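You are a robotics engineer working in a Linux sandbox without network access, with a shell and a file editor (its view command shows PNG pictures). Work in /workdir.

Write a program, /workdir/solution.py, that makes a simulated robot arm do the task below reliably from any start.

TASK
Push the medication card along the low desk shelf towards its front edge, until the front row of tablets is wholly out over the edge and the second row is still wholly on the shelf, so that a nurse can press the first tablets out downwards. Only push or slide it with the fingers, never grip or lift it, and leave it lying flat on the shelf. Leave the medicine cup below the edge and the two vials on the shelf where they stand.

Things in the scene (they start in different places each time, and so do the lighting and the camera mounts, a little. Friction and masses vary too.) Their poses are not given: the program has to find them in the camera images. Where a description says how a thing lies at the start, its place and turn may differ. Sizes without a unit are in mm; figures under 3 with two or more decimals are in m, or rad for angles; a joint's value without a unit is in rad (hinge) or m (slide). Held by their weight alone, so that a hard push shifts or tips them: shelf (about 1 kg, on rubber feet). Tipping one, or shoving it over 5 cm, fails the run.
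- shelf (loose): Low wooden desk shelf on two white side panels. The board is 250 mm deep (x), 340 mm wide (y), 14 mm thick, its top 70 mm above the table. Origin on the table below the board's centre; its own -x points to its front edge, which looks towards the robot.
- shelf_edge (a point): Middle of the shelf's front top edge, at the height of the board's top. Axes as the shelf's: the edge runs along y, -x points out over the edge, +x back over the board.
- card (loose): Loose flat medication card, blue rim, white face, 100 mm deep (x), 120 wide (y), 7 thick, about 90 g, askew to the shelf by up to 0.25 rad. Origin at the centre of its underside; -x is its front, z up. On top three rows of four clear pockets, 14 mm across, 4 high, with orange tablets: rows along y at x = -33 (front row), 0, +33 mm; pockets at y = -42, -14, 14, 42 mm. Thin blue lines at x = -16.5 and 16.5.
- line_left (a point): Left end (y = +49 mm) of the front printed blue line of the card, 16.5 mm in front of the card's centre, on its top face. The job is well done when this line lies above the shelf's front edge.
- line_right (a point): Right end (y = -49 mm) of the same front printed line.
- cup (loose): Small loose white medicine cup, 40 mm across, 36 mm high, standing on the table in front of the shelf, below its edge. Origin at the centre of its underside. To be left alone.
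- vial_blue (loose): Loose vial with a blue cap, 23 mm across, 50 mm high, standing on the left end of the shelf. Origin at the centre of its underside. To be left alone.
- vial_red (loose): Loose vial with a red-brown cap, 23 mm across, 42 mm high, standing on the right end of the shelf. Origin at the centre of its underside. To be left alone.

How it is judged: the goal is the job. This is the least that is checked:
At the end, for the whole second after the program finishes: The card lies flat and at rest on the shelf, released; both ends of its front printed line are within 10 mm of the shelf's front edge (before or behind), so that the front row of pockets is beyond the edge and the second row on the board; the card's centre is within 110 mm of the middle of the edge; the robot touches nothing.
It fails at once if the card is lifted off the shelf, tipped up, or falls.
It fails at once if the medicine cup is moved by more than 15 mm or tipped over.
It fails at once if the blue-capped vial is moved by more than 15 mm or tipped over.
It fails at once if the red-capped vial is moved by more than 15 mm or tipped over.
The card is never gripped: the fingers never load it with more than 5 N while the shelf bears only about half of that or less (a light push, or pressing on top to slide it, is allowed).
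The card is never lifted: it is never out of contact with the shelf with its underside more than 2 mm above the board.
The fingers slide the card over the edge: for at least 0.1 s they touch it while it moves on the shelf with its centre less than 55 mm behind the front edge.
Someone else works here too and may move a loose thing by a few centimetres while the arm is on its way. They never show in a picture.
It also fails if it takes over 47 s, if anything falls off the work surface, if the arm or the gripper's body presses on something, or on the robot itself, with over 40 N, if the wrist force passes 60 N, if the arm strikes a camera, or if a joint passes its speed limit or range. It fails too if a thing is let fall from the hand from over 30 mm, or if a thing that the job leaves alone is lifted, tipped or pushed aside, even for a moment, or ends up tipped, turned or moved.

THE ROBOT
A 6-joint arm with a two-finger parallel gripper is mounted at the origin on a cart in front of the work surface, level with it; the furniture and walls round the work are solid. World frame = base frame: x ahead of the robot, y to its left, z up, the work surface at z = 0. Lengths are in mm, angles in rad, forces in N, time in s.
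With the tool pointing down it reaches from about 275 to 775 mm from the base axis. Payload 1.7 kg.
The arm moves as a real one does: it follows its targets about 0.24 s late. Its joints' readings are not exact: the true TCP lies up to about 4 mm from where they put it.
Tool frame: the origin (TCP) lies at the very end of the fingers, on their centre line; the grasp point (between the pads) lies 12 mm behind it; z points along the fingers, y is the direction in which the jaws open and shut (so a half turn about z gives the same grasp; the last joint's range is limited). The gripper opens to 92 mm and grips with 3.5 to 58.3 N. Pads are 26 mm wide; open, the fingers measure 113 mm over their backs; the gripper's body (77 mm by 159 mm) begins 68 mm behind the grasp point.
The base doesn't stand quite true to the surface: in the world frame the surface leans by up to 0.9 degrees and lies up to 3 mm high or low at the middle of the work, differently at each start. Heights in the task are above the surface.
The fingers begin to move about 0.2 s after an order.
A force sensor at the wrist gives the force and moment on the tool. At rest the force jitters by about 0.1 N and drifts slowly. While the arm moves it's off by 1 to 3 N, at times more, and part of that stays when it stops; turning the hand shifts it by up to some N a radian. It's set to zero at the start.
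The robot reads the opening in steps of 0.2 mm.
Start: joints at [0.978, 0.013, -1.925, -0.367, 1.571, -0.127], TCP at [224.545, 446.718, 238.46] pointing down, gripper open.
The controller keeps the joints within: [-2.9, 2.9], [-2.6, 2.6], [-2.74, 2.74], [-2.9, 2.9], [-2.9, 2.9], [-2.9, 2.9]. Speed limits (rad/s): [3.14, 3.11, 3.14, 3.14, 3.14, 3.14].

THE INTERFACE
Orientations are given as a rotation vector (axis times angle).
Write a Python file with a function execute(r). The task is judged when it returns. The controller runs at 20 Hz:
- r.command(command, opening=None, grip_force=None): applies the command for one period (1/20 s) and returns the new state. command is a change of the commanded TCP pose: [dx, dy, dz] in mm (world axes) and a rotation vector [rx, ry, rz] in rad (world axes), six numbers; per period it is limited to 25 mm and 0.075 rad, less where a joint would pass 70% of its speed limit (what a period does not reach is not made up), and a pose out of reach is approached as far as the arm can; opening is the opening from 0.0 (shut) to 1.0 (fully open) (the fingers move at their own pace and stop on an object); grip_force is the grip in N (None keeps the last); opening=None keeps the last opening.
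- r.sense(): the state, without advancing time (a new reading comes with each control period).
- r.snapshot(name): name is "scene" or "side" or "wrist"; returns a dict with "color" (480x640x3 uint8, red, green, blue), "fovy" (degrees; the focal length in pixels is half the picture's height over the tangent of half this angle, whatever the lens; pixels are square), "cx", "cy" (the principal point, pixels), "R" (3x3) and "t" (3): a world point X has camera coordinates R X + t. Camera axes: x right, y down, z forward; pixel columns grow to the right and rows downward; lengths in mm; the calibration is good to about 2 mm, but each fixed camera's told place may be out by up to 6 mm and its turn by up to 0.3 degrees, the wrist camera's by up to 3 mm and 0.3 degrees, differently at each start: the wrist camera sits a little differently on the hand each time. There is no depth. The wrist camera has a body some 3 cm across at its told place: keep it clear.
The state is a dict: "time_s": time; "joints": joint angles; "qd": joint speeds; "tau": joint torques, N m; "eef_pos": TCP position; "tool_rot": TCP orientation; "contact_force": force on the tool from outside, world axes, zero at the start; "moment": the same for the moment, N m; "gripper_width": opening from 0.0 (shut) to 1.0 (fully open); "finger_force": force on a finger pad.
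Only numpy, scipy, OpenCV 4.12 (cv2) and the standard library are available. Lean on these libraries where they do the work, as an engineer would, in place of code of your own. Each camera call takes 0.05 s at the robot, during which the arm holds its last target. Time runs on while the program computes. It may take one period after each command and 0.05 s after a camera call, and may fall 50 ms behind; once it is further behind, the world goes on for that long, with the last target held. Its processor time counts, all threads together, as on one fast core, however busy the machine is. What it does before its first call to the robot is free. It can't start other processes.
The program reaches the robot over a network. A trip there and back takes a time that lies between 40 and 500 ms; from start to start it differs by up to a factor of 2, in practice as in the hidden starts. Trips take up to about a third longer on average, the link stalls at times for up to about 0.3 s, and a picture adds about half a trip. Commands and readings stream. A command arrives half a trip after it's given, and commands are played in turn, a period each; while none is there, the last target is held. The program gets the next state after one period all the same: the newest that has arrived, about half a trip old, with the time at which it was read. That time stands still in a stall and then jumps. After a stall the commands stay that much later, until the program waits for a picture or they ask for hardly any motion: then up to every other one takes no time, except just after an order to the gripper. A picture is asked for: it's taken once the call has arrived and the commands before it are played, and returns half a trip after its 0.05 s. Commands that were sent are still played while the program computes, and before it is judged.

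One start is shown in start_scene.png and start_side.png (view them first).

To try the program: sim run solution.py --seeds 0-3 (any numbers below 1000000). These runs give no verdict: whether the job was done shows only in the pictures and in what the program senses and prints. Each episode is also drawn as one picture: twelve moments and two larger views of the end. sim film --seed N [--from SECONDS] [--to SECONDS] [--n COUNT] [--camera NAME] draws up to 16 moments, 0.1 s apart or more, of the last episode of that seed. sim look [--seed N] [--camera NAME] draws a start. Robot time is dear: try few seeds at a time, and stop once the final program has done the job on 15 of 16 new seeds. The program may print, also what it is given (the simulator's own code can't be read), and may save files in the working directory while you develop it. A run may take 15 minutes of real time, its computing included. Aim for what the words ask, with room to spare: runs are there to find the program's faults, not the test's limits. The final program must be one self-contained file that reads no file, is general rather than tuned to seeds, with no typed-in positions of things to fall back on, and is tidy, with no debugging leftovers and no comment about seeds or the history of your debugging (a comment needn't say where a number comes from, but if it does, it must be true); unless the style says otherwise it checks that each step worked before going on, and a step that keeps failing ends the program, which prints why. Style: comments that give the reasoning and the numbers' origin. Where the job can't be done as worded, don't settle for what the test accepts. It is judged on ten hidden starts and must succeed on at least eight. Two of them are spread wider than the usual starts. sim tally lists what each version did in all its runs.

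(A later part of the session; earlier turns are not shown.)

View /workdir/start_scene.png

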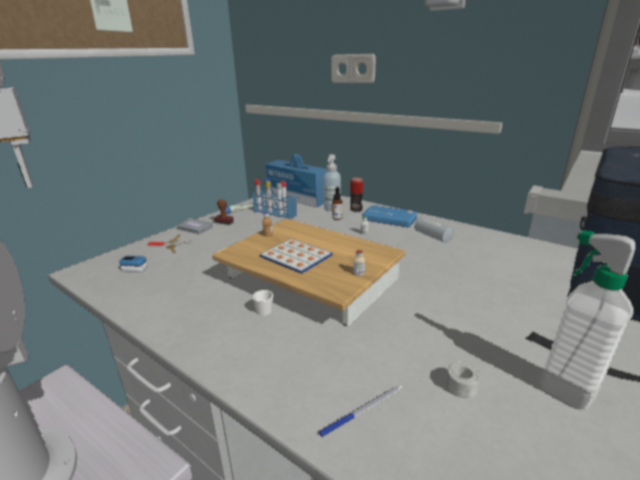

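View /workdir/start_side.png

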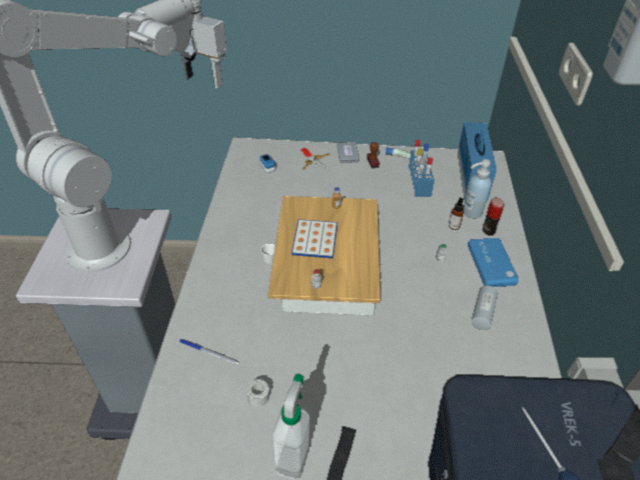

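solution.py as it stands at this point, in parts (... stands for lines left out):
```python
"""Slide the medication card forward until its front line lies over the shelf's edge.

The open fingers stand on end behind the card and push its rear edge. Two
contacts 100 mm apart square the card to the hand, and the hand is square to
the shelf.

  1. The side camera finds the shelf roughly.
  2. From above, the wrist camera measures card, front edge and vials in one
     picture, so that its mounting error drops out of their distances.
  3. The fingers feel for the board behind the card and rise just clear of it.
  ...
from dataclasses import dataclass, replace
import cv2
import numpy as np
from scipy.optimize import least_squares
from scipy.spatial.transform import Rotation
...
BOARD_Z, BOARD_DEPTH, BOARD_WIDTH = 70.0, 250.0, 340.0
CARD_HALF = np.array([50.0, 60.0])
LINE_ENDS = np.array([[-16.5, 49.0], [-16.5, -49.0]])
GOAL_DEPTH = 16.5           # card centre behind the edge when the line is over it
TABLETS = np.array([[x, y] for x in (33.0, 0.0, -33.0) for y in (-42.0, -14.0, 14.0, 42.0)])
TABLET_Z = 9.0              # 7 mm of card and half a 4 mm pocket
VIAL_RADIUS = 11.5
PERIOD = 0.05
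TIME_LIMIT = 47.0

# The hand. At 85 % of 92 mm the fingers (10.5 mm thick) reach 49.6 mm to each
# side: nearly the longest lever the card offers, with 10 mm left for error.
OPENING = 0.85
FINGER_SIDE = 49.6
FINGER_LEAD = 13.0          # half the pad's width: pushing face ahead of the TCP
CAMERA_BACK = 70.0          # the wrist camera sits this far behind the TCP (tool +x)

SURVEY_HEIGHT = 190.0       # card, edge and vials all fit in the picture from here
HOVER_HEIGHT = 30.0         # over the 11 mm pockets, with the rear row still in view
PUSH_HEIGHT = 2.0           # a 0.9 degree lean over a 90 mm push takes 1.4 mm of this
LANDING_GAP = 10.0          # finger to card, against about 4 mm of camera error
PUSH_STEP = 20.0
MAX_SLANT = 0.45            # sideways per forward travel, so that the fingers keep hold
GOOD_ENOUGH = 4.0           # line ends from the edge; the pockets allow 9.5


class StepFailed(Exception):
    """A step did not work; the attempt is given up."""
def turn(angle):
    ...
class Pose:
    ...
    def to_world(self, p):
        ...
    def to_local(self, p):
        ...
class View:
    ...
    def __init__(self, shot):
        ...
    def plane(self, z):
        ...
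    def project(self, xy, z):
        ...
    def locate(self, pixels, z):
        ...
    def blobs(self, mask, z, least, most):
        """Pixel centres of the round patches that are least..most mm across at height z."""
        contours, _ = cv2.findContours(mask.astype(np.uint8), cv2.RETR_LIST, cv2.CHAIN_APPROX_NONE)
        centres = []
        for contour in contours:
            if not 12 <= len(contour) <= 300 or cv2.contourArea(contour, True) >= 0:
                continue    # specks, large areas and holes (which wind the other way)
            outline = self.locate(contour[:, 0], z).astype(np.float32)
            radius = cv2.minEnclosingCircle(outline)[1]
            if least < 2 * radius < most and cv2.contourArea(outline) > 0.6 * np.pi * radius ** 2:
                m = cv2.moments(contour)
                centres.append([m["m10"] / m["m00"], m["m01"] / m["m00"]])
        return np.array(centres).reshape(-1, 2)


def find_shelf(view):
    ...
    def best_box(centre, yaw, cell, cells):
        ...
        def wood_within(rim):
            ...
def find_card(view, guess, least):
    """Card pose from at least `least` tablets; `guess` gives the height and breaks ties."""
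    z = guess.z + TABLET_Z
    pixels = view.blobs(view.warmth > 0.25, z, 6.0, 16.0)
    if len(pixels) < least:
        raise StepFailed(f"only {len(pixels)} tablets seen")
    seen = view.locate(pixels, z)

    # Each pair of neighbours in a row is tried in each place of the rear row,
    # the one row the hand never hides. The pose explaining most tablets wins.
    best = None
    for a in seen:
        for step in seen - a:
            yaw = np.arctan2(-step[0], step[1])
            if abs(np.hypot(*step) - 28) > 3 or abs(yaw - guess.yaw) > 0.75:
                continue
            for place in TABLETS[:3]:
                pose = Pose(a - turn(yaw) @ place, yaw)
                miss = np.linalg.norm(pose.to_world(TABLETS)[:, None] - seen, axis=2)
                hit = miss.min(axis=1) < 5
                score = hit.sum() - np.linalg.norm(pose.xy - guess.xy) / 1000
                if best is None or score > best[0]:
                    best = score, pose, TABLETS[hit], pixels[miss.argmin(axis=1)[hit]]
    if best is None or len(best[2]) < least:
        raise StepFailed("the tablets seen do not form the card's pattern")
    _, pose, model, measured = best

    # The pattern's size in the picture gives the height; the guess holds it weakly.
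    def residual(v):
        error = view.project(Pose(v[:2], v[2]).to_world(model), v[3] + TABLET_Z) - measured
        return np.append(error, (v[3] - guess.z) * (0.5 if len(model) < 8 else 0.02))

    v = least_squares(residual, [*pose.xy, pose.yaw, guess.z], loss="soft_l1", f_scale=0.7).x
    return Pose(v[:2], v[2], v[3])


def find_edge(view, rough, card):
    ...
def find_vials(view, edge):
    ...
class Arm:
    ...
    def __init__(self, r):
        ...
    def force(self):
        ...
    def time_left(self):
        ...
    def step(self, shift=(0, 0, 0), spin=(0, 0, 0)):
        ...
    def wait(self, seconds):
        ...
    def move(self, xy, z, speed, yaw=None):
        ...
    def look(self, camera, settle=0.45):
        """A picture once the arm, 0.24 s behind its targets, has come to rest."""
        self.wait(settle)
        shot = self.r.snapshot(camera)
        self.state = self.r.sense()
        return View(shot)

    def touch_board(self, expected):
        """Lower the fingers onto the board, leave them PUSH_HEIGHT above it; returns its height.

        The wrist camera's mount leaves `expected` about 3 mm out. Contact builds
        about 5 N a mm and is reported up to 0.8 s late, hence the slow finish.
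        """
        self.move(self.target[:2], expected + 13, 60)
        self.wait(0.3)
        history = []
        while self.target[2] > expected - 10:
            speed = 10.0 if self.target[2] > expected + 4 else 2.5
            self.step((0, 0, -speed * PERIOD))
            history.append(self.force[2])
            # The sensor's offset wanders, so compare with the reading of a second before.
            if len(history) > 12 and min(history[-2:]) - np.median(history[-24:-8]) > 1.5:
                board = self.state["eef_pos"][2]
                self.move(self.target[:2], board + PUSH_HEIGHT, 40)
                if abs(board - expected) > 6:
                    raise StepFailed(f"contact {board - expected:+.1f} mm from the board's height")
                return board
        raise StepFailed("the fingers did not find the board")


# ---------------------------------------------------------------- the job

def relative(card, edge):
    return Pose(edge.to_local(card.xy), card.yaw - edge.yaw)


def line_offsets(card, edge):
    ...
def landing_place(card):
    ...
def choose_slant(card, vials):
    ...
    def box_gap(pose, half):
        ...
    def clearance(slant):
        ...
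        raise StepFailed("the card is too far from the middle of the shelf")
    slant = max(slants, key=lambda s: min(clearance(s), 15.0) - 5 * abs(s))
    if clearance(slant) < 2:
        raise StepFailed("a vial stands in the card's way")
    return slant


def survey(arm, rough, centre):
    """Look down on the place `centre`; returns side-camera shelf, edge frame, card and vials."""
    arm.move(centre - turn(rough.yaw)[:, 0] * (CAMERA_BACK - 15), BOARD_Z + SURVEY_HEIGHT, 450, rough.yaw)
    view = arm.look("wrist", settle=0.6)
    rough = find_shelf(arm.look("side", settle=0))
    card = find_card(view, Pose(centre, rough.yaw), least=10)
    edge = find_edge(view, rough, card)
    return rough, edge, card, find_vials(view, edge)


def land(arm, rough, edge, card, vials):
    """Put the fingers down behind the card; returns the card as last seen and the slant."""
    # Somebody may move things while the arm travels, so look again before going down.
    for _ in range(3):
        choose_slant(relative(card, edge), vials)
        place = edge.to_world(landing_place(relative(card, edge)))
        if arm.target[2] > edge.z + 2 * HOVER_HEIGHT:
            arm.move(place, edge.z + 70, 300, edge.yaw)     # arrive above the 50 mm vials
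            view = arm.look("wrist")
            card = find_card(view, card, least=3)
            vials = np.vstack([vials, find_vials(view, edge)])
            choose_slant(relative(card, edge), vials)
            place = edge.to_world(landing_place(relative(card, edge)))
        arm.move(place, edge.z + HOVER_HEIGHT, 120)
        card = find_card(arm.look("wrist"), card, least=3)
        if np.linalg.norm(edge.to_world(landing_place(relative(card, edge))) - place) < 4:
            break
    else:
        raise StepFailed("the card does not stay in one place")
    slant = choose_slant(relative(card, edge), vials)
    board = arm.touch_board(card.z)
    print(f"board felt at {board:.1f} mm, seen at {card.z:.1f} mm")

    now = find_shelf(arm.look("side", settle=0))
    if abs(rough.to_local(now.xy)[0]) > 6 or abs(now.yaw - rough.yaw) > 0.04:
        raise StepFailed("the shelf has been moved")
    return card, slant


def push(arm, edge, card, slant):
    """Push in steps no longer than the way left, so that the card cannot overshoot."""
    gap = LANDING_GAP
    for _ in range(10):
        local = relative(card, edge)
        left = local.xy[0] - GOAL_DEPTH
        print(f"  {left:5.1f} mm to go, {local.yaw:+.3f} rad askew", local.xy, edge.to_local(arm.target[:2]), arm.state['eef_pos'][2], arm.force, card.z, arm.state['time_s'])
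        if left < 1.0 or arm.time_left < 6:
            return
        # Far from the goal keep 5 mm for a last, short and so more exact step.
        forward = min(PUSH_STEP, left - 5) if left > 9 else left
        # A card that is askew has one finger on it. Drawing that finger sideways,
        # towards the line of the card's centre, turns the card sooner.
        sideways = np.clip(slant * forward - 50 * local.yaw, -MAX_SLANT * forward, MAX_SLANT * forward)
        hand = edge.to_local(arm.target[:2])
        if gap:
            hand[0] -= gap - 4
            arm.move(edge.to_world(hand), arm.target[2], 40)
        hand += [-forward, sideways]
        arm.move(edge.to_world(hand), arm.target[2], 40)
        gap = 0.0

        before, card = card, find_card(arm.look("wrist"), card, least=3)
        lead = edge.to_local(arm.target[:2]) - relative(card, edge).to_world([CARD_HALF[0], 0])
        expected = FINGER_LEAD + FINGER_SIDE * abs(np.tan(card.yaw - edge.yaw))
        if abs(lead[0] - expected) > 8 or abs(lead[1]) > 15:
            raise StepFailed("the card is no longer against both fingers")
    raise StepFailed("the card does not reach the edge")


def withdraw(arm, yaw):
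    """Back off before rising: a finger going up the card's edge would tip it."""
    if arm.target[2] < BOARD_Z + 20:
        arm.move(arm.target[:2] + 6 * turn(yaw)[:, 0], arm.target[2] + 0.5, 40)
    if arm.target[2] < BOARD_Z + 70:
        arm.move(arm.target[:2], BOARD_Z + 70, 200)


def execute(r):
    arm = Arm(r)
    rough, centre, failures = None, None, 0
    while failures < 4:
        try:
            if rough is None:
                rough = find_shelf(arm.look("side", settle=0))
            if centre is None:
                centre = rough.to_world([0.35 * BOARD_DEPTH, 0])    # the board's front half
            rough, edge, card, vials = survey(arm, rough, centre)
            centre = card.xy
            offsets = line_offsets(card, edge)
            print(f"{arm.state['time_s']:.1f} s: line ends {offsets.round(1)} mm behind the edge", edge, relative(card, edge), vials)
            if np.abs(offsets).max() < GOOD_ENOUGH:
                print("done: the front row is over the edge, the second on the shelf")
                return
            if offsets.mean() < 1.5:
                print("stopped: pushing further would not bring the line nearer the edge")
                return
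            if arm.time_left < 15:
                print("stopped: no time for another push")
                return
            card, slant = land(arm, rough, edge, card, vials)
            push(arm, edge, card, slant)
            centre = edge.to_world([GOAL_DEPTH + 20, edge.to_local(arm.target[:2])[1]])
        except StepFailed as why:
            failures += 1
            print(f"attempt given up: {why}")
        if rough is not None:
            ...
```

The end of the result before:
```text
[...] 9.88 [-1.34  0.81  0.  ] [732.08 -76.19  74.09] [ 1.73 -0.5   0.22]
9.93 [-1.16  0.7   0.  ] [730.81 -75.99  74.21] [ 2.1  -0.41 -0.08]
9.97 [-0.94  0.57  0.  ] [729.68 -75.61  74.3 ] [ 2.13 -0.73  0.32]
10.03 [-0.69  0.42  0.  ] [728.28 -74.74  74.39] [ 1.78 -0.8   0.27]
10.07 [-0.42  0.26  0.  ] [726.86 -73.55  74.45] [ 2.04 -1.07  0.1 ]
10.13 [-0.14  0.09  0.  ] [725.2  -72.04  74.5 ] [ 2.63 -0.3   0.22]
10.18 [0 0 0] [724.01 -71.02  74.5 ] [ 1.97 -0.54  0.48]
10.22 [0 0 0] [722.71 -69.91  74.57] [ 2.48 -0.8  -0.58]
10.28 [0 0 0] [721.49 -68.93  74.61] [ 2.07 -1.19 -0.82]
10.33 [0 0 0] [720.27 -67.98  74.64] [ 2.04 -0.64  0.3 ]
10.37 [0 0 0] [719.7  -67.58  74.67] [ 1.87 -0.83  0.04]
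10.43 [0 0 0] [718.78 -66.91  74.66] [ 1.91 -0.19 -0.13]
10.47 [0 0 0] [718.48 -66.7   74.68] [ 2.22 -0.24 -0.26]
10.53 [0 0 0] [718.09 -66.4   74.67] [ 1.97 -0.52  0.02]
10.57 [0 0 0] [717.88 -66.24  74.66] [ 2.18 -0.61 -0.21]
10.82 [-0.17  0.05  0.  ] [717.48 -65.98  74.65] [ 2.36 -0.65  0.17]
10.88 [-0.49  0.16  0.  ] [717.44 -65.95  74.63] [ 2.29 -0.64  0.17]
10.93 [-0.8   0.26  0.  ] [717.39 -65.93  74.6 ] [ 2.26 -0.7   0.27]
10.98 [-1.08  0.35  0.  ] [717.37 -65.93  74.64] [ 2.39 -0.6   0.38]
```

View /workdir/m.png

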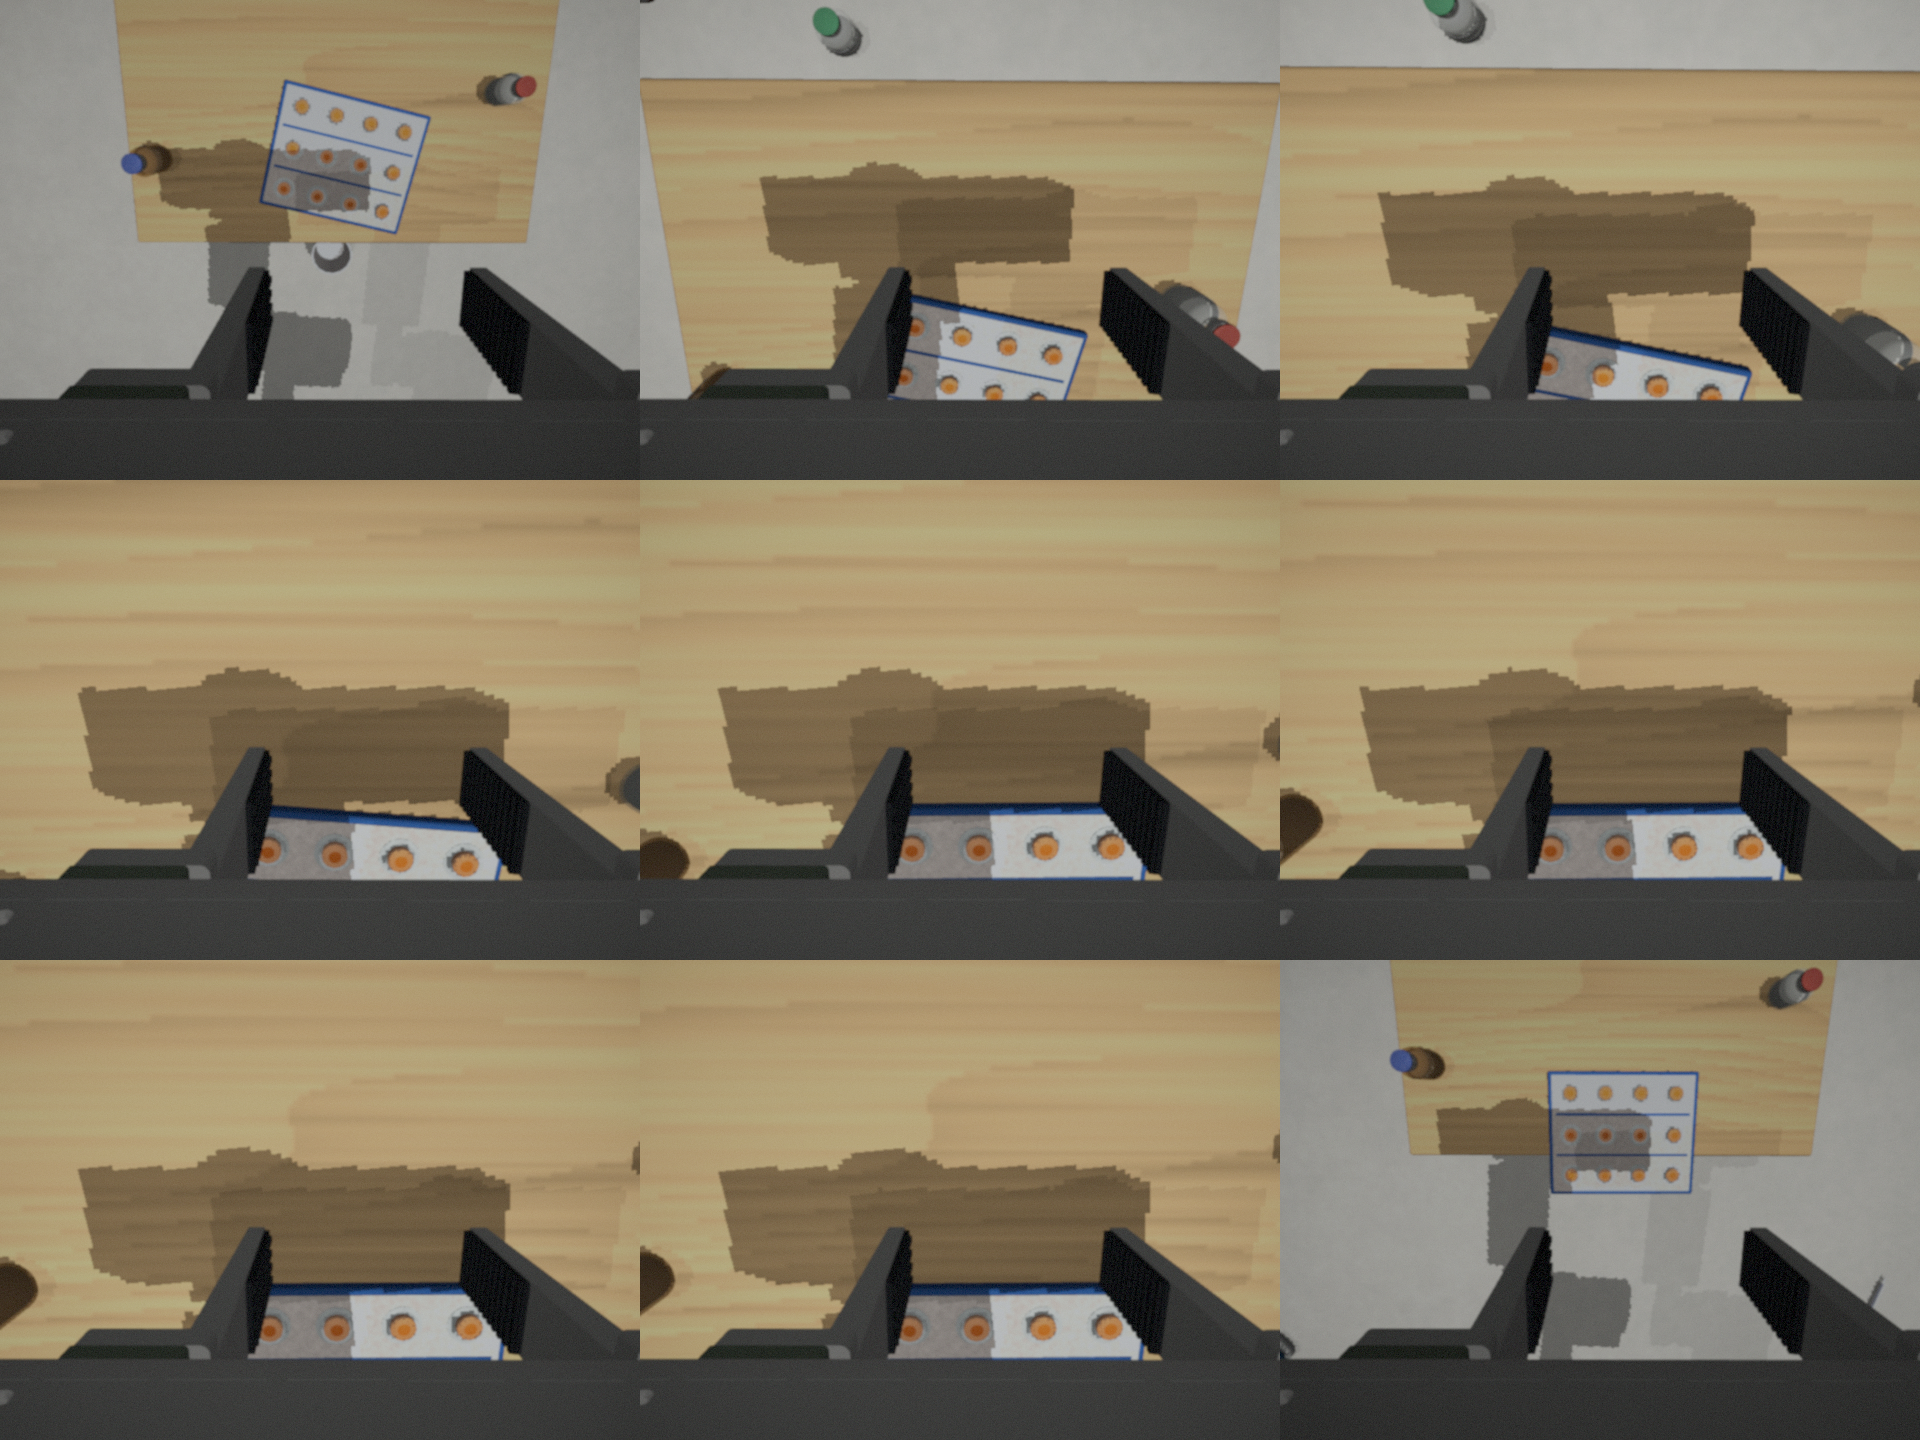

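```bash
cd /workdir; cat > t3.py <<'E'
import pickle,glob,cv2,numpy as np
from solution import *
np.set_printoptions(precision=2,suppress=True,linewidth=150)
Q=[];P=[]
for f in sorted(glob.glob('d/r_*')):
    D,L=pickle.load(open(f,'rb'))
    for c,s in L[::3]: Q.append(s['joints']);P.append(s['eef_pos'])
    for n,s,st in D:
        if n!='wrist': continue
        v=View(s); out=[]
        for c in cv2.findContours((v.warmth>.25).astype(np.uint8),cv2.RETR_LIST,1)[0]:
            if 12<=len(c)<=300 and cv2.contourArea(c,True)<0:
                o=v.locate(c[:,0],80).astype(np.float32); r=cv2.minEnclosingCircle(o)[1]
                if 3<r<10: out.append((round(2*r,1),round(cv2.contourArea(o)/np.pi/r/r,2)))
        print(st['eef_pos'],st['joints'],out)
Q=np.array(Q);P=np.array(P); r=np.hypot(P[:,0],P[:,1])
for sg in (1,-1):
    a=Q[:,1];b=Q[:,1]+sg*Q[:,2]
    A=np.c_[np.ones(len(a)),np.sin(a),np.cos(a),np.sin(b),np.cos(b)]
    for y in (r,P[:,2]):
        x=np.linalg.lstsq(A,y,rcond=None)[0]; print(sg,x,np.abs(A@x-y).max())
E
python3 t3.py; for s in $(seq 100 123); do sim look --seed $s --camera side; done >/dev/null; python3 -c "
import cv2,numpy as np
I=[cv2.imread('pics/look_%d.png'%i)[120:360,220:460] for i in range(9,33)]
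cv2.imwrite('m.png',cv2.resize(np.vstack([np.hstack(I[i:i+6]) for i in range(0,24,6)]),None,fx=1.3,fy=1.3))"; ls pics
```

View /workdir/m.png

```text
[574.22 -88.08 260.67] [-0.26  0.24 -1.59 -0.27  1.57 -0.03] [(8.8, 0.87), (8.7, 0.82), (8.7, 0.78), (8.6, 0.85), (8.6, 0.84), (8.6, 0.83), (8.4, 0.82), (8.9, 0.84), (8.8, 0.85), (8.6, 0.84), (8.8, 0.83), (8.9, 0.84), (16.9, 0.83), (19.9, 0.35), (19.2, 0.22)]
[ 705.4  -126.38  144.31] [-0.27  0.78 -1.16 -0.38  1.57 -0.03] [(10.4, 0.83), (9.8, 0.85), (10.2, 0.82), (10.7, 0.83), (16.5, 0.57), (10.1, 0.85), (9.9, 0.83), (9.7, 0.86), (10.1, 0.79), (10.0, 0.1), (6.3, 0.12), (10.0, 0.14), (8.8, 0.22), (15.9, 0.19), (6.6, 0.27), (6.8, 0.21), (13.4, 0.11), (9.4, 0.33)]
[ 707.13 -127.94  104.09] [-0.27  0.85 -1.19 -0.47  1.57 -0.03] [(10.8, 0.85), (10.4, 0.84), (10.1, 0.86), (10.7, 0.78), (6.6, 0.09), (9.2, 0.1), (6.3, 0.23), (6.8, 0.12), (7.8, 0.32), (7.0, 0.13), (12.4, 0.26), (10.9, 0.26), (6.2, 0.25)]
[ 683.74 -114.1    77.27] [-0.26  0.82 -1.34 -0.59  1.57 -0.02] [(10.7, 0.88), (10.5, 0.86), (10.5, 0.87), (10.7, 0.79), (9.9, 0.41), (6.7, 0.15), (7.1, 0.16), (9.7, 0.16), (9.8, 0.2)]
[ 664.49 -108.57   77.25] [-0.26  0.76 -1.44 -0.64  1.57 -0.02] [(10.5, 0.86), (11.1, 0.83), (10.5, 0.87), (10.8, 0.8), (9.9, 0.11), (11.6, 0.13), (14.0, 0.15), (7.2, 0.09), (6.1, 0.2), (10.7, 0.19), (8.5, 0.16)]
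[ 645.11 -103.46   77.28] [-0.26  0.71 -1.54 -0.68  1.57 -0.02] [(10.7, 0.84), (10.6, 0.85), (11.0, 0.78), (10.9, 0.85), (8.6, 0.33), (12.9, 0.18), (7.3, 0.2), (8.3, 0.12), (7.3, 0.13)]
[ 629.04 -100.76   77.19] [-0.26  0.67 -1.61 -0.71  1.57 -0.02] [(10.5, 0.86), (10.6, 0.82), (10.8, 0.88), (10.6, 0.86), (9.0, 0.28), (7.2, 0.29), (7.2, 0.09), (7.5, 0.17), (13.3, 0.22), (7.6, 0.14), (18.7, 0.32)]
[624.11 -99.86  77.23] [-0.26  0.66 -1.63 -0.72  1.57 -0.02] [(10.5, 0.87), (10.8, 0.8), (10.7, 0.89), (10.6, 0.86), (8.6, 0.13), (17.6, 0.3)]
[530.99 -77.86 259.84] [-0.26  0.1  -1.76 -0.29  1.57 -0.03] [(8.7, 0.82), (8.4, 0.84), (8.0, 0.85), (8.5, 0.81), (8.6, 0.8), (8.9, 0.78), (8.5, 0.83), (8.5, 0.88), (8.9, 0.83), (8.7, 0.82), (8.6, 0.85), (8.7, 0.87), (6.1, 0.09), (6.1, 0.22), (11.1, 0.18), (7.6, 0.31), (17.5, 0.84), (6.6, 0.18), (7.3, 0.14)]
[616.19 -49.72 260.78] [-0.18  0.36 -1.44 -0.23  1.57 -0.06] [(10.8, 0.23), (11.0, 0.21), (6.3, 0.11), (7.2, 0.23), (16.4, 0.08), (7.2, 0.28), (17.4, 0.11), (9.4, 0.85), (7.8, 0.31), (8.5, 0.81), (9.2, 0.16), (7.6, 0.24), (14.8, 0.14), (6.9, 0.17), (8.4, 0.83), (13.1, 0.12), (8.7, 0.84), (9.1, 0.87), (8.7, 0.85), (8.7, 0.8), (8.9, 0.19), (18.9, 0.31), (8.7, 0.86), (11.2, 0.16), (14.4, 0.12), (9.0, 0.88), (9.0, 0.89), (8.9, 0.83), (9.1, 0.83), (7.6, 0.17), (14.8, 0.13), (16.3, 0.9)]
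[742.73 -77.83 141.41] [-0.19  0.89 -0.99 -0.31  1.57 -0.07] [(6.3, 0.37), (10.3, 0.8), (10.2, 0.86), (10.3, 0.71), (10.3, 0.85), (10.1, 0.87), (10.1, 0.86), (16.0, 0.63), (10.2, 0.73), (6.8, 0.15), (7.7, 0.13), (12.5, 0.15), (10.0, 0.11), (6.2, 0.21), (9.5, 0.09), (8.1, 0.28), (11.0, 0.11), (6.5, 0.46), (6.2, 0.12), (7.7, 0.12), (11.0, 0.09), (6.1, 0.27), (17.9, 0.17), (8.5, 0.18), (8.3, 0.11), (8.0, 0.35), (11.0, 0.11), (6.3, 0.29), (12.5, 0.15), (10.8, 0.16), (12.9, 0.19), (12.9, 0.12), (7.6, 0.18), (15.3, 0.14), (7.2, 0.12), (9.4, 0.27), (6.0, 0.15), (7.4, 0.16)]
[742.16 -78.15 100.77] [-0.19  0.94 -1.03 -0.4   1.57 -0.07] [(9.9, 0.64), (10.7, 0.84), (10.4, 0.87), (10.5, 0.71), (6.3, 0.14), (6.2, 0.08), (7.2, 0.12), (6.6, 0.34), (8.8, 0.22), (6.7, 0.11)]
[717.52 -66.01  74.63] [-0.18  0.9  -1.2  -0.53  1.57 -0.06] [(11.0, 0.84), (10.7, 0.87), (10.6, 0.86), (10.7, 0.75), (6.2, 0.11), (7.1, 0.16), (9.6, 0.07), (6.1, 0.18), (6.3, 0.24), (8.4, 0.09), (7.0, 0.11)]
[698.07 -59.61  74.66] [-0.18  0.84 -1.31 -0.58  1.57 -0.05] [(10.8, 0.83), (10.5, 0.87), (10.9, 0.86), (10.7, 0.87), (6.2, 0.15), (8.0, 0.22), (7.3, 0.11), (12.2, 0.08), (7.2, 0.05), (6.9, 0.1)]
[678.17 -57.25  74.56] [-0.18  0.79 -1.41 -0.63  1.57 -0.06] [(10.8, 0.81), (10.6, 0.88), (10.5, 0.87), (11.0, 0.85), (6.8, 0.11), (6.8, 0.07), (6.8, 0.1)]
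[673.01 -57.64  74.59] [-0.18  0.78 -1.43 -0.64  1.57 -0.06] [(10.6, 0.79), (10.7, 0.87), (10.5, 0.87), (10.8, 0.87), (6.2, 0.06), (7.6, 0.1), (6.1, 0.08), (6.3, 0.14), (6.7, 0.09), (6.8, 0.11)]
[668.16 -57.71  74.56] [-0.18  0.76 -1.46 -0.65  1.57 -0.06] [(10.6, 0.8), (10.5, 0.88), (10.6, 0.86), (10.8, 0.86)]
[574.16 -46.31 259.83] [-0.19  0.23 -1.61 -0.27  1.57 -0.07] [(9.3, 0.82), (9.0, 0.86), (9.0, 0.82), (8.8, 0.83), (9.2, 0.85), (8.5, 0.83), (8.4, 0.83), (8.6, 0.83), (6.3, 0.19), (8.9, 0.13), (9.1, 0.83), (9.0, 0.87), (8.9, 0.85), (9.0, 0.85), (18.8, 0.16), (16.5, 0.89)]
1 [358.6  139.66 294.25 127.48 111.22] 11.467231048108601
1 [-416.06 -289.54  956.69  243.89  203.3 ] 15.526915711411988
-1 [228.37 312.02  -3.62 294.68   9.45] 2.0630982939671867
-1 [ 55.27  -1.09 313.51 -15.27 321.9 ] 1.8403493896933156
film_3_1.png
film_3_4.png
film_5_4.png
film_5_5.png
look_1.png
look_10.png
look_11.png
look_12.png
look_13.png
look_14.png
look_15.png
look_16.png
look_17.png
look_18.png
look_19.png
look_2.png
look_20.png
look_21.png
look_22.png
look_23.png
look_24.png
look_25.png
look_26.png
look_27.png
look_28.png
look_29.png
look_3.png
look_30.png
look_31.png
look_32.png
look_4.png
look_5.png
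look_6.png
look_7.png
look_8.png
look_9.png
```

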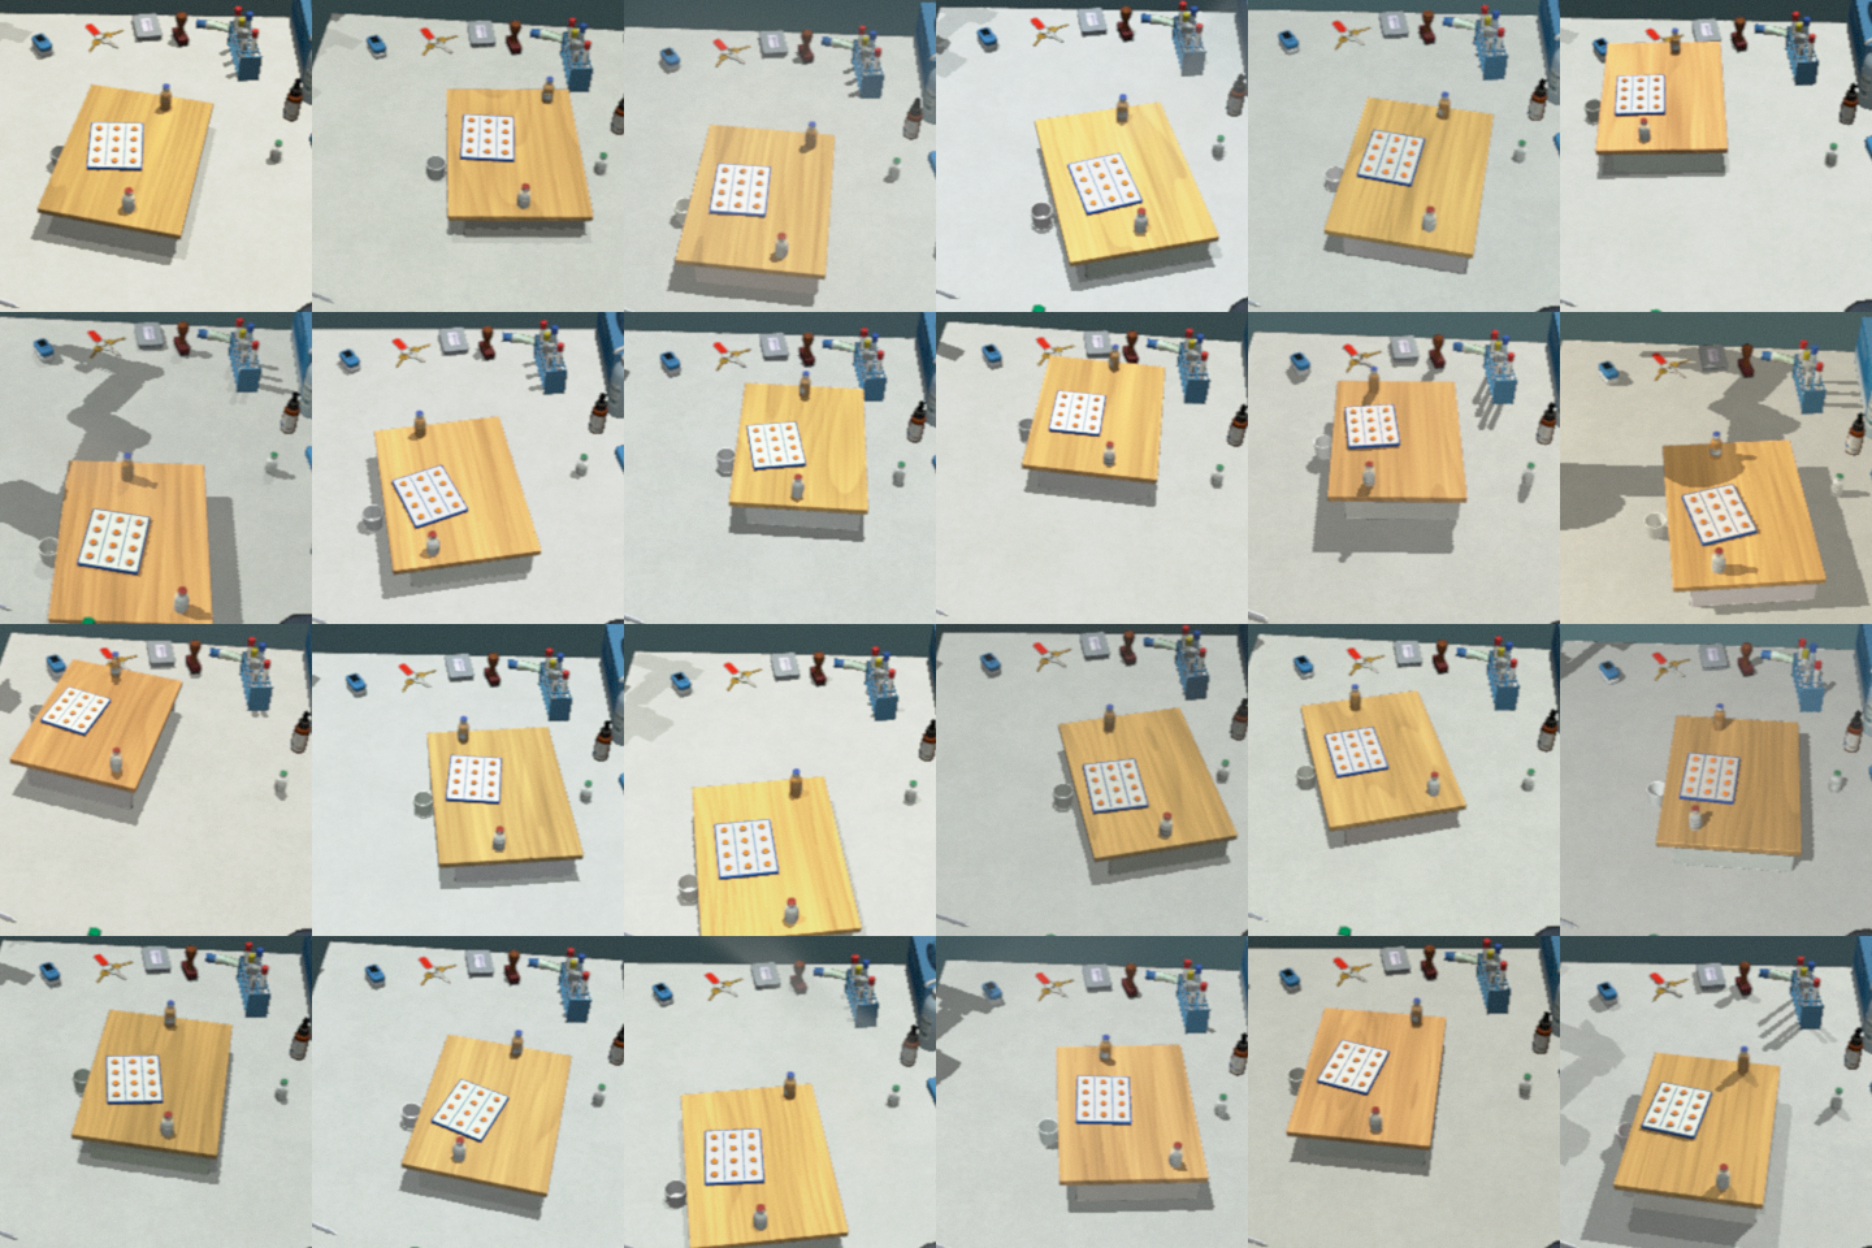

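```bash
cd /workdir; cat > t4.py <<'E'
import pickle,glob,cv2,numpy as np
from solution import *
np.set_printoptions(precision=2,suppress=True,linewidth=150)
s=pickle.load(open(glob.glob('p0_*')[0],'rb'))['side']
for i in range(9,33):
    s['color']=cv2.imread('pics/look_%d.png'%i)[...,::-1]
    v=View(s); e=find_shelf(v)
    def w(pts,z):
        p=v.project(pts,z).astype(int); return np.percentile(v.warmth[p[:,1],p[:,0]],[5,50,95])
    g=np.stack(np.meshgrid(np.arange(160,235,5.),np.arange(-90,90,5.)),-1).reshape(-1,2)
    t=np.stack(np.meshgrid(np.arange(-130,-70,5.),np.arange(-90,90,5.)),-1).reshape(-1,2)
    print(i+91,e.xy,round(e.yaw,2),np.linalg.norm(e.to_world([165,0])).round(),w(e.to_world(g),70),w(e.to_world(t),0))
E
python3 t4.py
```

```text
100 [463.06 -34.4 ] -0.24 628.0 [0.32 0.34 0.34] [0.02 0.02 0.03]
101 [587.03 -59.25] 0.01 754.0 [0.32 0.33 0.33] [0.01 0.01 0.01]
102 [ 465.44 -159.32] -0.12 654.0 [0.26 0.27 0.28] [0.   0.01 0.01]
103 [ 552.63 -147.11] 0.21 723.0 [0.24 0.27 0.29] [-0.01 -0.01 -0.01]
104 [524.85 -79.37] -0.2 696.0 [0.3  0.3  0.31] [-0. -0.  0.]
105 [399.07 104.71] 0.01 574.0 [0.29 0.31 0.32] [0.   0.01 0.01]
106 [ 463.05 -228.37] -0.03 670.0 [0.31 0.32 0.34] [0.01 0.01 0.01]
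107 [ 472.73 -135.51] 0.16 645.0 [0.3  0.31 0.33] [0.   0.01 0.01]
108 [545.7   10.36] -0.09 710.0 [0.3  0.31 0.32] [-0.  0.  0.]
109 [519.24  92.93] -0.13 687.0 [0.29 0.31 0.32] [0.01 0.01 0.01]
110 [490.99  16.5 ] -0.02 656.0 [0.31 0.31 0.32] [0.02 0.02 0.02]
111 [ 537.77 -186.5 ] 0.1 722.0 [0.35 0.36 0.37] [0.05 0.05 0.05]
112 [401.17 126.8 ] -0.31 564.0 [0.33 0.34 0.35] [0.02 0.02 0.02]
113 [ 556.26 -105.32] 0.07 727.0 [0.27 0.29 0.3 ] [-0.01 -0.01 -0.  ]
114 [ 483.44 -264.42] 0.13 691.0 [0.28 0.31 0.33] [0.01 0.01 0.01]
115 [593.63 -90.02] 0.2 758.0 [0.3  0.31 0.31] [0.   0.   0.01]
116 [455.7  -27.92] 0.22 617.0 [0.29 0.31 0.32] [0.01 0.01 0.01]
117 [533.09 -54.18] -0.08 701.0 [0.3  0.3  0.31] [0.01 0.01 0.01]
118 [508.34 -13.47] -0.17 672.0 [0.32 0.32 0.33] [-0.  0.  0.]
119 [550.48 -74.48] -0.25 720.0 [0.28 0.29 0.3 ] [-0.01 -0.   -0.  ]
120 [ 463.7  -241.76] 0.11 666.0 [0.29 0.32 0.32] [-0.  0.  0.]
121 [ 563.02 -122.5 ] 0.02 738.0 [0.28 0.29 0.3 ] [-0.  0.  0.]
122 [445.15  -2.42] -0.14 609.0 [0.32 0.33 0.33] [0.02 0.02 0.03]
123 [ 483.73 -118.02] -0.18 663.0 [0.32 0.33 0.33] [0.   0.01 0.01]
```

```bash
cd /workdir; python3 - <<'E'
s=open('solution.py').read()
def rep(a,b):
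    global s
    assert s.count(a)==1,a
    s=s.replace(a,b)
rep('''contacts 100 mm apart square''','''contacts about 90 mm apart square''')
rep('''# The hand. At 85 % of 92 mm the fingers (10.5 mm thick) reach 49.6 mm to each
# side: nearly the longest lever the card offers, with 10 mm left for error.
OPENING = 0.85
FINGER_SIDE = 49.6
''','''# The hand. At 95 % of 92 mm the fingers (10.5 mm thick) span 43.7 to 54.2 mm to each
# side: a long lever, all four rear tablets in view, and 16 mm before one slips off.
OPENING = 0.95
FINGER_SIDE = 54.2
''')
rep('''SURVEY_HEIGHT = 190.0       # card, edge and vials all fit in the picture from here
HOVER_HEIGHT = 30.0         # over the 11 mm pockets, with the rear row still in view
''','''# Heights of the fingertips over the board.
SURVEY_HEIGHTS = (190.0, 270.0)     # card, edge and vials in one picture; a wider second try
HOVER_HEIGHT = 65.0         # clear of the 50 mm vials
''')
rep('''a 0.9 degree lean over a 90 mm push takes 1.4 mm of this
''','''a 0.9 degree lean over a 90 mm push takes 1.4 mm of this

''')
rep("> 0.6 * np.pi","> 0.7 * np.pi")
rep("view.warmth > 0.25, z","view.warmth > 0.2, z")
rep("(0.5 if len(model) < 8 else 0.02))","(1.0 if len(model) < 9 else 0.02))")
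rep("# The pattern's size in the picture gives the height; the guess holds it weakly.","# The pattern's size in the picture gives the height, unless little of it is seen.")
a=s.index('    def touch_board'); b=s.index('# ---------------------------------------------------------------- the job')
s=s[:a]+'''    def check_arrival(self):
        """At rest the readings follow the target to about 1 mm, unless it was out of reach."""
        reading = np.array(self.state["eef_pos"], float)
        if np.linalg.norm(reading - self.target) > 6:
            self.target = reading
            raise StepFailed("the arm did not reach its target")

    def touch_board(self, expected):
        """Lower the fingers onto the board and leave them PUSH_HEIGHT above it.

        The wrist camera's mount leaves `expected` about 3 mm out. Contact builds
        about 5 N a mm and is reported a network trip late, hence the slow finish.
        """
        self.move(self.target[:2], expected + 14, 100)      # just over the 11 mm pockets
        self.wait(0.3)
        history = []
        while self.target[2] > expected - 10:
            speed = 10.0 if self.target[2] > expected + 5 else 2.5
            self.step((0, 0, -speed * PERIOD))
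            history.append(self.force[2])
            # The sensor's offset wanders, so compare with the readings of a moment before.
            if len(history) > 12 and min(history[-2:]) - np.median(history[-24:-8]) > 1.5:
                board = self.state["eef_pos"][2]
                self.move(self.target[:2], board + PUSH_HEIGHT - REST_OFFSET, 40)
                if abs(board - expected) > 8:
                    raise StepFailed(f"contact {board - expected:+.1f} mm from the board's height")
                self.wait(0.6)      # let the fingers leave the board before they move along it
                return
        raise StepFailed("the fingers did not find the board")


'''+s[b:]
rep('''(tool +x)
''','''(tool +x)
REST_OFFSET = 0.5           # measured: at rest the TCP reads this much above its target
''')
a=s.index('def survey')
s=s[:a]+'''def survey(arm, rough, centre):
    """Look down on the place `centre`; returns side-camera shelf, edge frame, card and vials."""
    for height in SURVEY_HEIGHTS:
        # The camera goes a little behind the card: the front edge then shows above the
        # fingers in the picture, and the board's front face does not show at all.
        arm.move(centre - turn(rough.yaw)[:, 0] * (CAMERA_BACK - 15), BOARD_Z + height, 450, rough.yaw)
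        view = arm.look("wrist", settle=0.6)
        rough = find_shelf(arm.look("side", settle=0))
        try:
            card = find_card(view, Pose(centre, rough.yaw), least=9)
            edge = find_edge(view, rough, card)
            return rough, edge, card, find_vials(view, edge)
        except StepFailed as why:
            failure = why
    raise failure


def land(arm, rough, edge, card, vials):
    """Put the fingers down behind the card; returns the slant to push with."""
    local = relative(card, edge)
    arm.move(edge.to_world(landing_place(local)), edge.z + HOVER_HEIGHT, 300, edge.yaw)

    # Somebody may move things while the arm travels, so look again before going down.
    view = arm.look("wrist")
    arm.check_arrival()
    now = find_card(view, card, least=3)
    if np.linalg.norm(now.xy - card.xy) > 5 or abs(now.yaw - card.yaw) > 0.06:
        raise StepFailed("the card has been moved")
    slant = choose_slant(local, np.vstack([vials, find_vials(view, edge)]))

    arm.touch_board(edge.z)
    # With the hand down, only the side camera still sees where the front edge is.
    now = find_shelf(arm.look("side", settle=0))
    if abs(rough.to_local(now.xy)[0]) > 6 or abs(now.yaw - rough.yaw) > 0.04:
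        raise StepFailed("the shelf has been moved")
    return slant


def push(arm, edge, card, slant):
    """Push in steps no longer than the way left, so that the card cannot overshoot."""
    local = relative(card, edge)
    hand = edge.to_local(arm.target[:2]) - [LANDING_GAP - 4, 0]     # all but the camera's error
    arm.move(edge.to_world(hand), arm.target[2], 40)
    while (left := local.xy[0] - GOAL_DEPTH) > 1.0:
        if arm.time_left < 6:
            raise StepFailed("time ran out during the push")
        # Far from the goal keep 5 mm for a last, short and so more exact step.
        forward = min(PUSH_STEP, left - 5) if left > 9 else left
        # A card that is askew has one finger on it. Drawing that finger sideways,
        # towards the line of the card's centre, turns the card sooner.
        sideways = slant * forward - CARD_HALF[0] * local.yaw
        hand += [-forward, np.clip(sideways, -MAX_SLANT * forward, MAX_SLANT * forward)]
        arm.move(edge.to_world(hand), arm.target[2], 40)

        card = find_card(arm.look("wrist"), replace(card, z=edge.z), least=2)
        skew_before, local = abs(local.yaw), relative(card, edge)
        # The card must be just ahead of the fingers, and no more askew than before.
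        slip = hand - landing_place(local) + [LANDING_GAP, 0]
        if abs(slip[0]) > 9 or abs(slip[1]) > 16 or abs(local.yaw) > skew_before + 0.05:
            raise StepFailed("the card is not following the fingers")


def withdraw(arm, yaw):
    """Back off before rising: a finger going up the card's edge would tip it."""
    if arm.target[2] < BOARD_Z + 20:
        arm.move(arm.target[:2] + 6 * turn(yaw)[:, 0], arm.target[2] + 0.5, 40)
        arm.wait(0.15)
        arm.move(arm.target[:2], BOARD_Z + HOVER_HEIGHT, 200)


def execute(r):
    arm = Arm(r)
    rough, centre, failures = None, None, 0
    # A survey takes about 3 s; with landing, pushing and withdrawing a round takes about 15.
    while failures < 4 and arm.time_left > 5:
        try:
            if rough is None:
                rough = find_shelf(arm.look("side", settle=0))
                centre = rough.to_world([BOARD_DEPTH / 3, 0])       # over the board's front part
            rough, edge, card, vials = survey(arm, rough, centre)
            centre = card.xy
            offsets = line_offsets(card, edge)
            print(f"{arm.state['time_s']:.1f} s: the line's ends are {offsets.round(1)} mm behind the edge")
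            if np.abs(offsets).max() < GOOD_ENOUGH:
                print("done: the front row is out over the edge, the second is on the shelf")
                return
            if offsets.mean() < 1.5:
                print("stopped: pushing further would not bring the line nearer the edge")
                return
            if arm.time_left < 12:
                print("stopped: no time for another push")
                return
            push(arm, edge, card, land(arm, rough, edge, card, vials))
            centre = edge.to_world([GOAL_DEPTH + 20, edge.to_local(arm.target[:2])[1]])
        except StepFailed as why:
            failures += 1
            print(f"attempt given up: {why}")
        if rough is not None:
            withdraw(arm, rough.yaw)
    print("stopped: four attempts failed" if failures == 4 else "stopped: no time left to check the card")
'''
open('solution.py','w').write(s)
E
cat > an.py <<'E'
import pickle,glob,cv2,numpy as np,sys
from solution import *
np.set_printoptions(precision=1,suppress=True,linewidth=170,legacy='1.25')
for f in sorted(glob.glob('d/r_*'))[-int(sys.argv[1]):]:
    D,L=pickle.load(open(f,'rb')); print(f)
    edge=None
    for n,s,st in D:
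        v=View(s); t=round(st['time_s'],1)
        if n=='side':
            rough=find_shelf(v); print('  ',t,'side',rough.xy,round(rough.yaw,2)); continue
        try:
            if st['eef_pos'][2]>200:
                card=find_card(v,Pose(rough.to_world([80,0]),rough.yaw),9); edge=find_edge(v,rough,card)
            else: card=find_card(v,replace(card,z=edge.z),2)
            l=relative(card,edge); h=edge.to_local(st['eef_pos'][:2])
            print('  ',t,'card',l.xy,round(l.yaw,3),'z',round(card.z,1),'n',len(v.blobs(v.warmth>.2,card.z+9,6,16)),'tcpz',st['eef_pos'][2].round(1),'slip',h-landing_place(l)+[10,0],'F',st['contact_force'],find_vials(v,edge).ravel())
        except StepFailed as e: print('  ',t,e)
    print('   zmin',min(s['eef_pos'][2] for c,s in L).round(1))
E
cat solution.py wrap.txt > rec.py; sim run rec.py --seeds 102,111,112,115; python3 an.py 4
```

```text
seed 102: ran (20.21 s)
  peaks (forces smoothed over 0.04 s; joint_speed as a share of its limit): {'wrist_N': 10.93, 'joint_speed': 0.35}
  printed:
    3.4 s: the line's ends are [67.7 70.5] mm behind the edge
    18.9 s: the line's ends are [0.5 0.9] mm behind the edge
    done: the front row is out over the edge, the second is on the shelf
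seed 111: ran (22.15 s)
  peaks (forces smoothed over 0.04 s; joint_speed as a share of its limit): {'wrist_N': 9.08, 'joint_speed': 0.32}
  printed:
    3.5 s: the line's ends are [60.9 83.7] mm behind the edge
    20.8 s: the line's ends are [0.9 1.2] mm behind the edge
    done: the front row is out over the edge, the second is on the shelf
seed 112: ran (20.08 s)
  peaks (forces smoothed over 0.04 s; joint_speed as a share of its limit): {'wrist_N': 13.65, 'joint_speed': 0.36}
  printed:
    3.3 s: the line's ends are [60.1 48.4] mm behind the edge
    18.8 s: the line's ends are [-0.4 -0. ] mm behind the edge
    done: the front row is out over the edge, the second is on the shelf
seed 115: ran (19.34 s)
  peaks (forces smoothed over 0.04 s; joint_speed as a share of its limit): {'wrist_N': 9.91, 'joint_speed': 0.31}
  printed:
    3.6 s: the line's ends are [54.2 49.9] mm behind the edge
    18.0 s: the line's ends are [1.1 1. ] mm behind the edge
    done: the front row is out over the edge, the second is on the shelf
seed 102 drawn, picture: /workdir/pics/film_9_102.png
seed 111 drawn, picture: /workdir/pics/film_9_111.png
seed 112 drawn, picture: /workdir/pics/film_9_112.png
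seed 115 drawn, picture: /workdir/pics/film_9_115.png
4 run
d/r_1799217581685.pkl
   0.1 side [590.4 -81.1] 0.18
   3.4 card [68.5 -9.3] -0.044 z 68.4 n 12 tcpz 260.6 slip [-110.3   11.9] F [0.6 1.4 0. ] [  93.7  149.3  128.6 -137.1]
   3.6 side [590.4 -81.1] 0.18
   5.1 card [68.1 -9.9] -0.043 z 68.0 n 8 tcpz 135.0 slip [10.2  0.3] F [ 0.9  0.5 -0.4] [ 123.  -140.1]
   9.9 side [591.5 -79.9] 0.18
   11.7 card [ 58.2 -12.1] 0.001 z 68.0 n 4 tcpz 72.9 slip [-3.   2.9] F [0.8 1.  0.2] []
   13.1 card [ 38.2 -12.2] 0.002 z 68.0 n 4 tcpz 73.0 slip [-3.   2.9] F [1.  1.1 0.2] []
   14.5 card [ 21.4 -12.3] 0.001 z 68.0 n 4 tcpz 72.9 slip [-2.9  2.9] F [0.9 1.4 0.4] []
   15.5 card [ 16.4 -12.3] 0.001 z 68.0 n 4 tcpz 72.8 slip [-2.9  2.9] F [ 1.   1.3 -0.1] []
   17.9 card [ 17.5 -12.2] -0.0 z 67.9 n 12 tcpz 259.9 slip [-98.1   1.8] F [ 1.   1.2 -0.1] [  95.8  148.9  130.5 -138.4]
   18.0 side [591.8 -81.6] 0.18
   zmin 70.8
d/r_1799217583905.pkl
   0.1 side [ 488.5 -111.3] -0.11
   3.2 card [85.6 16.6] 0.029 z 66.8 n 12 tcpz 260.6 slip [-127.   -17.5] F [0.2 0.2 0.3] [ 173.9 -121.9]
   3.4 side [ 488.5 -111.3] -0.11
   5.1 card [85.6 16.2] 0.036 z 66.8 n 8 tcpz 133.5 slip [ 9.2 -0.3] F [0.2 0.4 0. ] [201.  158.1]
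   9.4 side [ 490.6 -110.3] -0.12
   11.2 card [73.9 14.1] 0.01 z 66.7 n 4 tcpz 72.7 slip [-3.   2.2] F [0.9 0.5 0.2] []
   12.7 card [54.2 13.6] 0.01 z 66.7 n 4 tcpz 72.7 slip [-3.1  2.2] F [0.3 0.6 0.1] []
   14.1 card [34.  13.1] 0.01 z 66.6 n 4 tcpz 72.7 slip [-3.1  2.2] F [0.7 0.4 0.1] []
   15.3 card [21.6 12.6] 0.01 z 66.6 n 4 tcpz 72.6 slip [-3.1  2.2] F [ 0.4  0.3 -0.2] []
   16.3 card [16.3 12.1] 0.01 z 66.6 n 4 tcpz 72.7 slip [-3.1  2.2] F [ 0.8  0.4 -0. ] []
   18.7 card [17.2 11.7] 0.004 z 66.3 n 12 tcpz 259.9 slip [-97.3   1.6] F [0.1 0.5 0.2] []
   18.9 side [ 490.6 -110.3] -0.12
   zmin 70.6
d/r_1799217583949.pkl
   0.1 side [403.1 136.5] -0.27
   3.1 card [70.6 14.6] -0.119 z 66.7 n 12 tcpz 260.5 slip [-106.2   -8.3] F [ 0. -1. -0.] [107.  161.1]
   3.3 side [403.1 136.5] -0.27
   4.9 card [70.8 13.6] -0.117 z 66.9 n 8 tcpz 133.1 slip [9.6 1.1] F [-0.2 -0.8  0.1] [ 98.5 164.3]
   10.2 side [402.5 134.6] -0.27
   12.1 card [62.4 11.5] 0.007 z 67.1 n 4 tcpz 70.0 slip [-1.9  2.9] F [ 0.4 -1.1  0.2] []
   13.6 card [42.6 11.3] 0.007 z 66.9 n 4 tcpz 70.1 slip [-2.   2.8] F [ 0.3 -1.1 -0.1] []
   15.1 card [22.6 11. ] 0.007 z 66.7 n 4 tcpz 70.1 slip [-2.1  2.8] F [ 0.4 -1.1  0.2] []
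   16.1 card [16.5 10.6] 0.007 z 66.7 n 4 tcpz 70.0 slip [-2.1  2.8] F [ 0.1 -1.   0.1] []
   18.6 card [16.2 14. ] 0.003 z 65.9 n 12 tcpz 259.5 slip [-96.9   1.5] F [-0.2 -1.1 -0.2] [109.6 163. ]
   18.8 side [403.1 136.5] -0.27
   zmin 67.9
d/r_1799217587464.pkl
   0.2 side [ 557.1 -115.7] 0.09
   3.3 card [ 88.3 -15.6] 0.234 z 74.9 n 12 tcpz 260.6 slip [-132.2    4.4] F [-0.8 -1.1  0.1] [  98.3  140.4   73.7 -138.8]
   3.5 side [ 557.1 -115.7] 0.09
   5.1 card [ 87.8 -16.6] 0.234 z 74.8 n 8 tcpz 141.6 slip [10.3  0.7] F [-0.9 -1.5  0.2] []
   11.0 side [ 555.3 -117.2] 0.1
   12.9 card [ 80.2 -16.5] 0.092 z 74.9 n 4 tcpz 76.9 slip [-0.8 -0.7] F [-0.5 -1.4  0.2] []
   14.4 card [ 64.9 -16.4] 0.003 z 75.1 n 4 tcpz 76.9 slip [-0.8 -1. ] F [-0.2 -1.1  0.1] []
   15.8 card [ 44.9 -16.5] 0.002 z 75.0 n 4 tcpz 77.0 slip [-0.9 -1. ] F [-0.3 -1.4  0.3] []
   17.2 card [ 24.9 -16.6] 0.003 z 75.0 n 4 tcpz 76.9 slip [-0.8 -1.1] F [-0.5 -1.2 -0.1] []
   18.2 card [ 16.6 -16.8] 0.002 z 75.1 n 4 tcpz 77.0 slip [-0.9 -1.1] F [-0.2 -1.4  0.1] []
   20.6 card [ 17.4 -14.2] 0.003 z 74.8 n 12 tcpz 259.3 slip [-97.9  -2. ] F [-0.6 -1.5  0.5] [ 100.9  142.4   75.7 -137.5]
   20.8 side [ 559.  -114.4] 0.08
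   zmin 74.8
```

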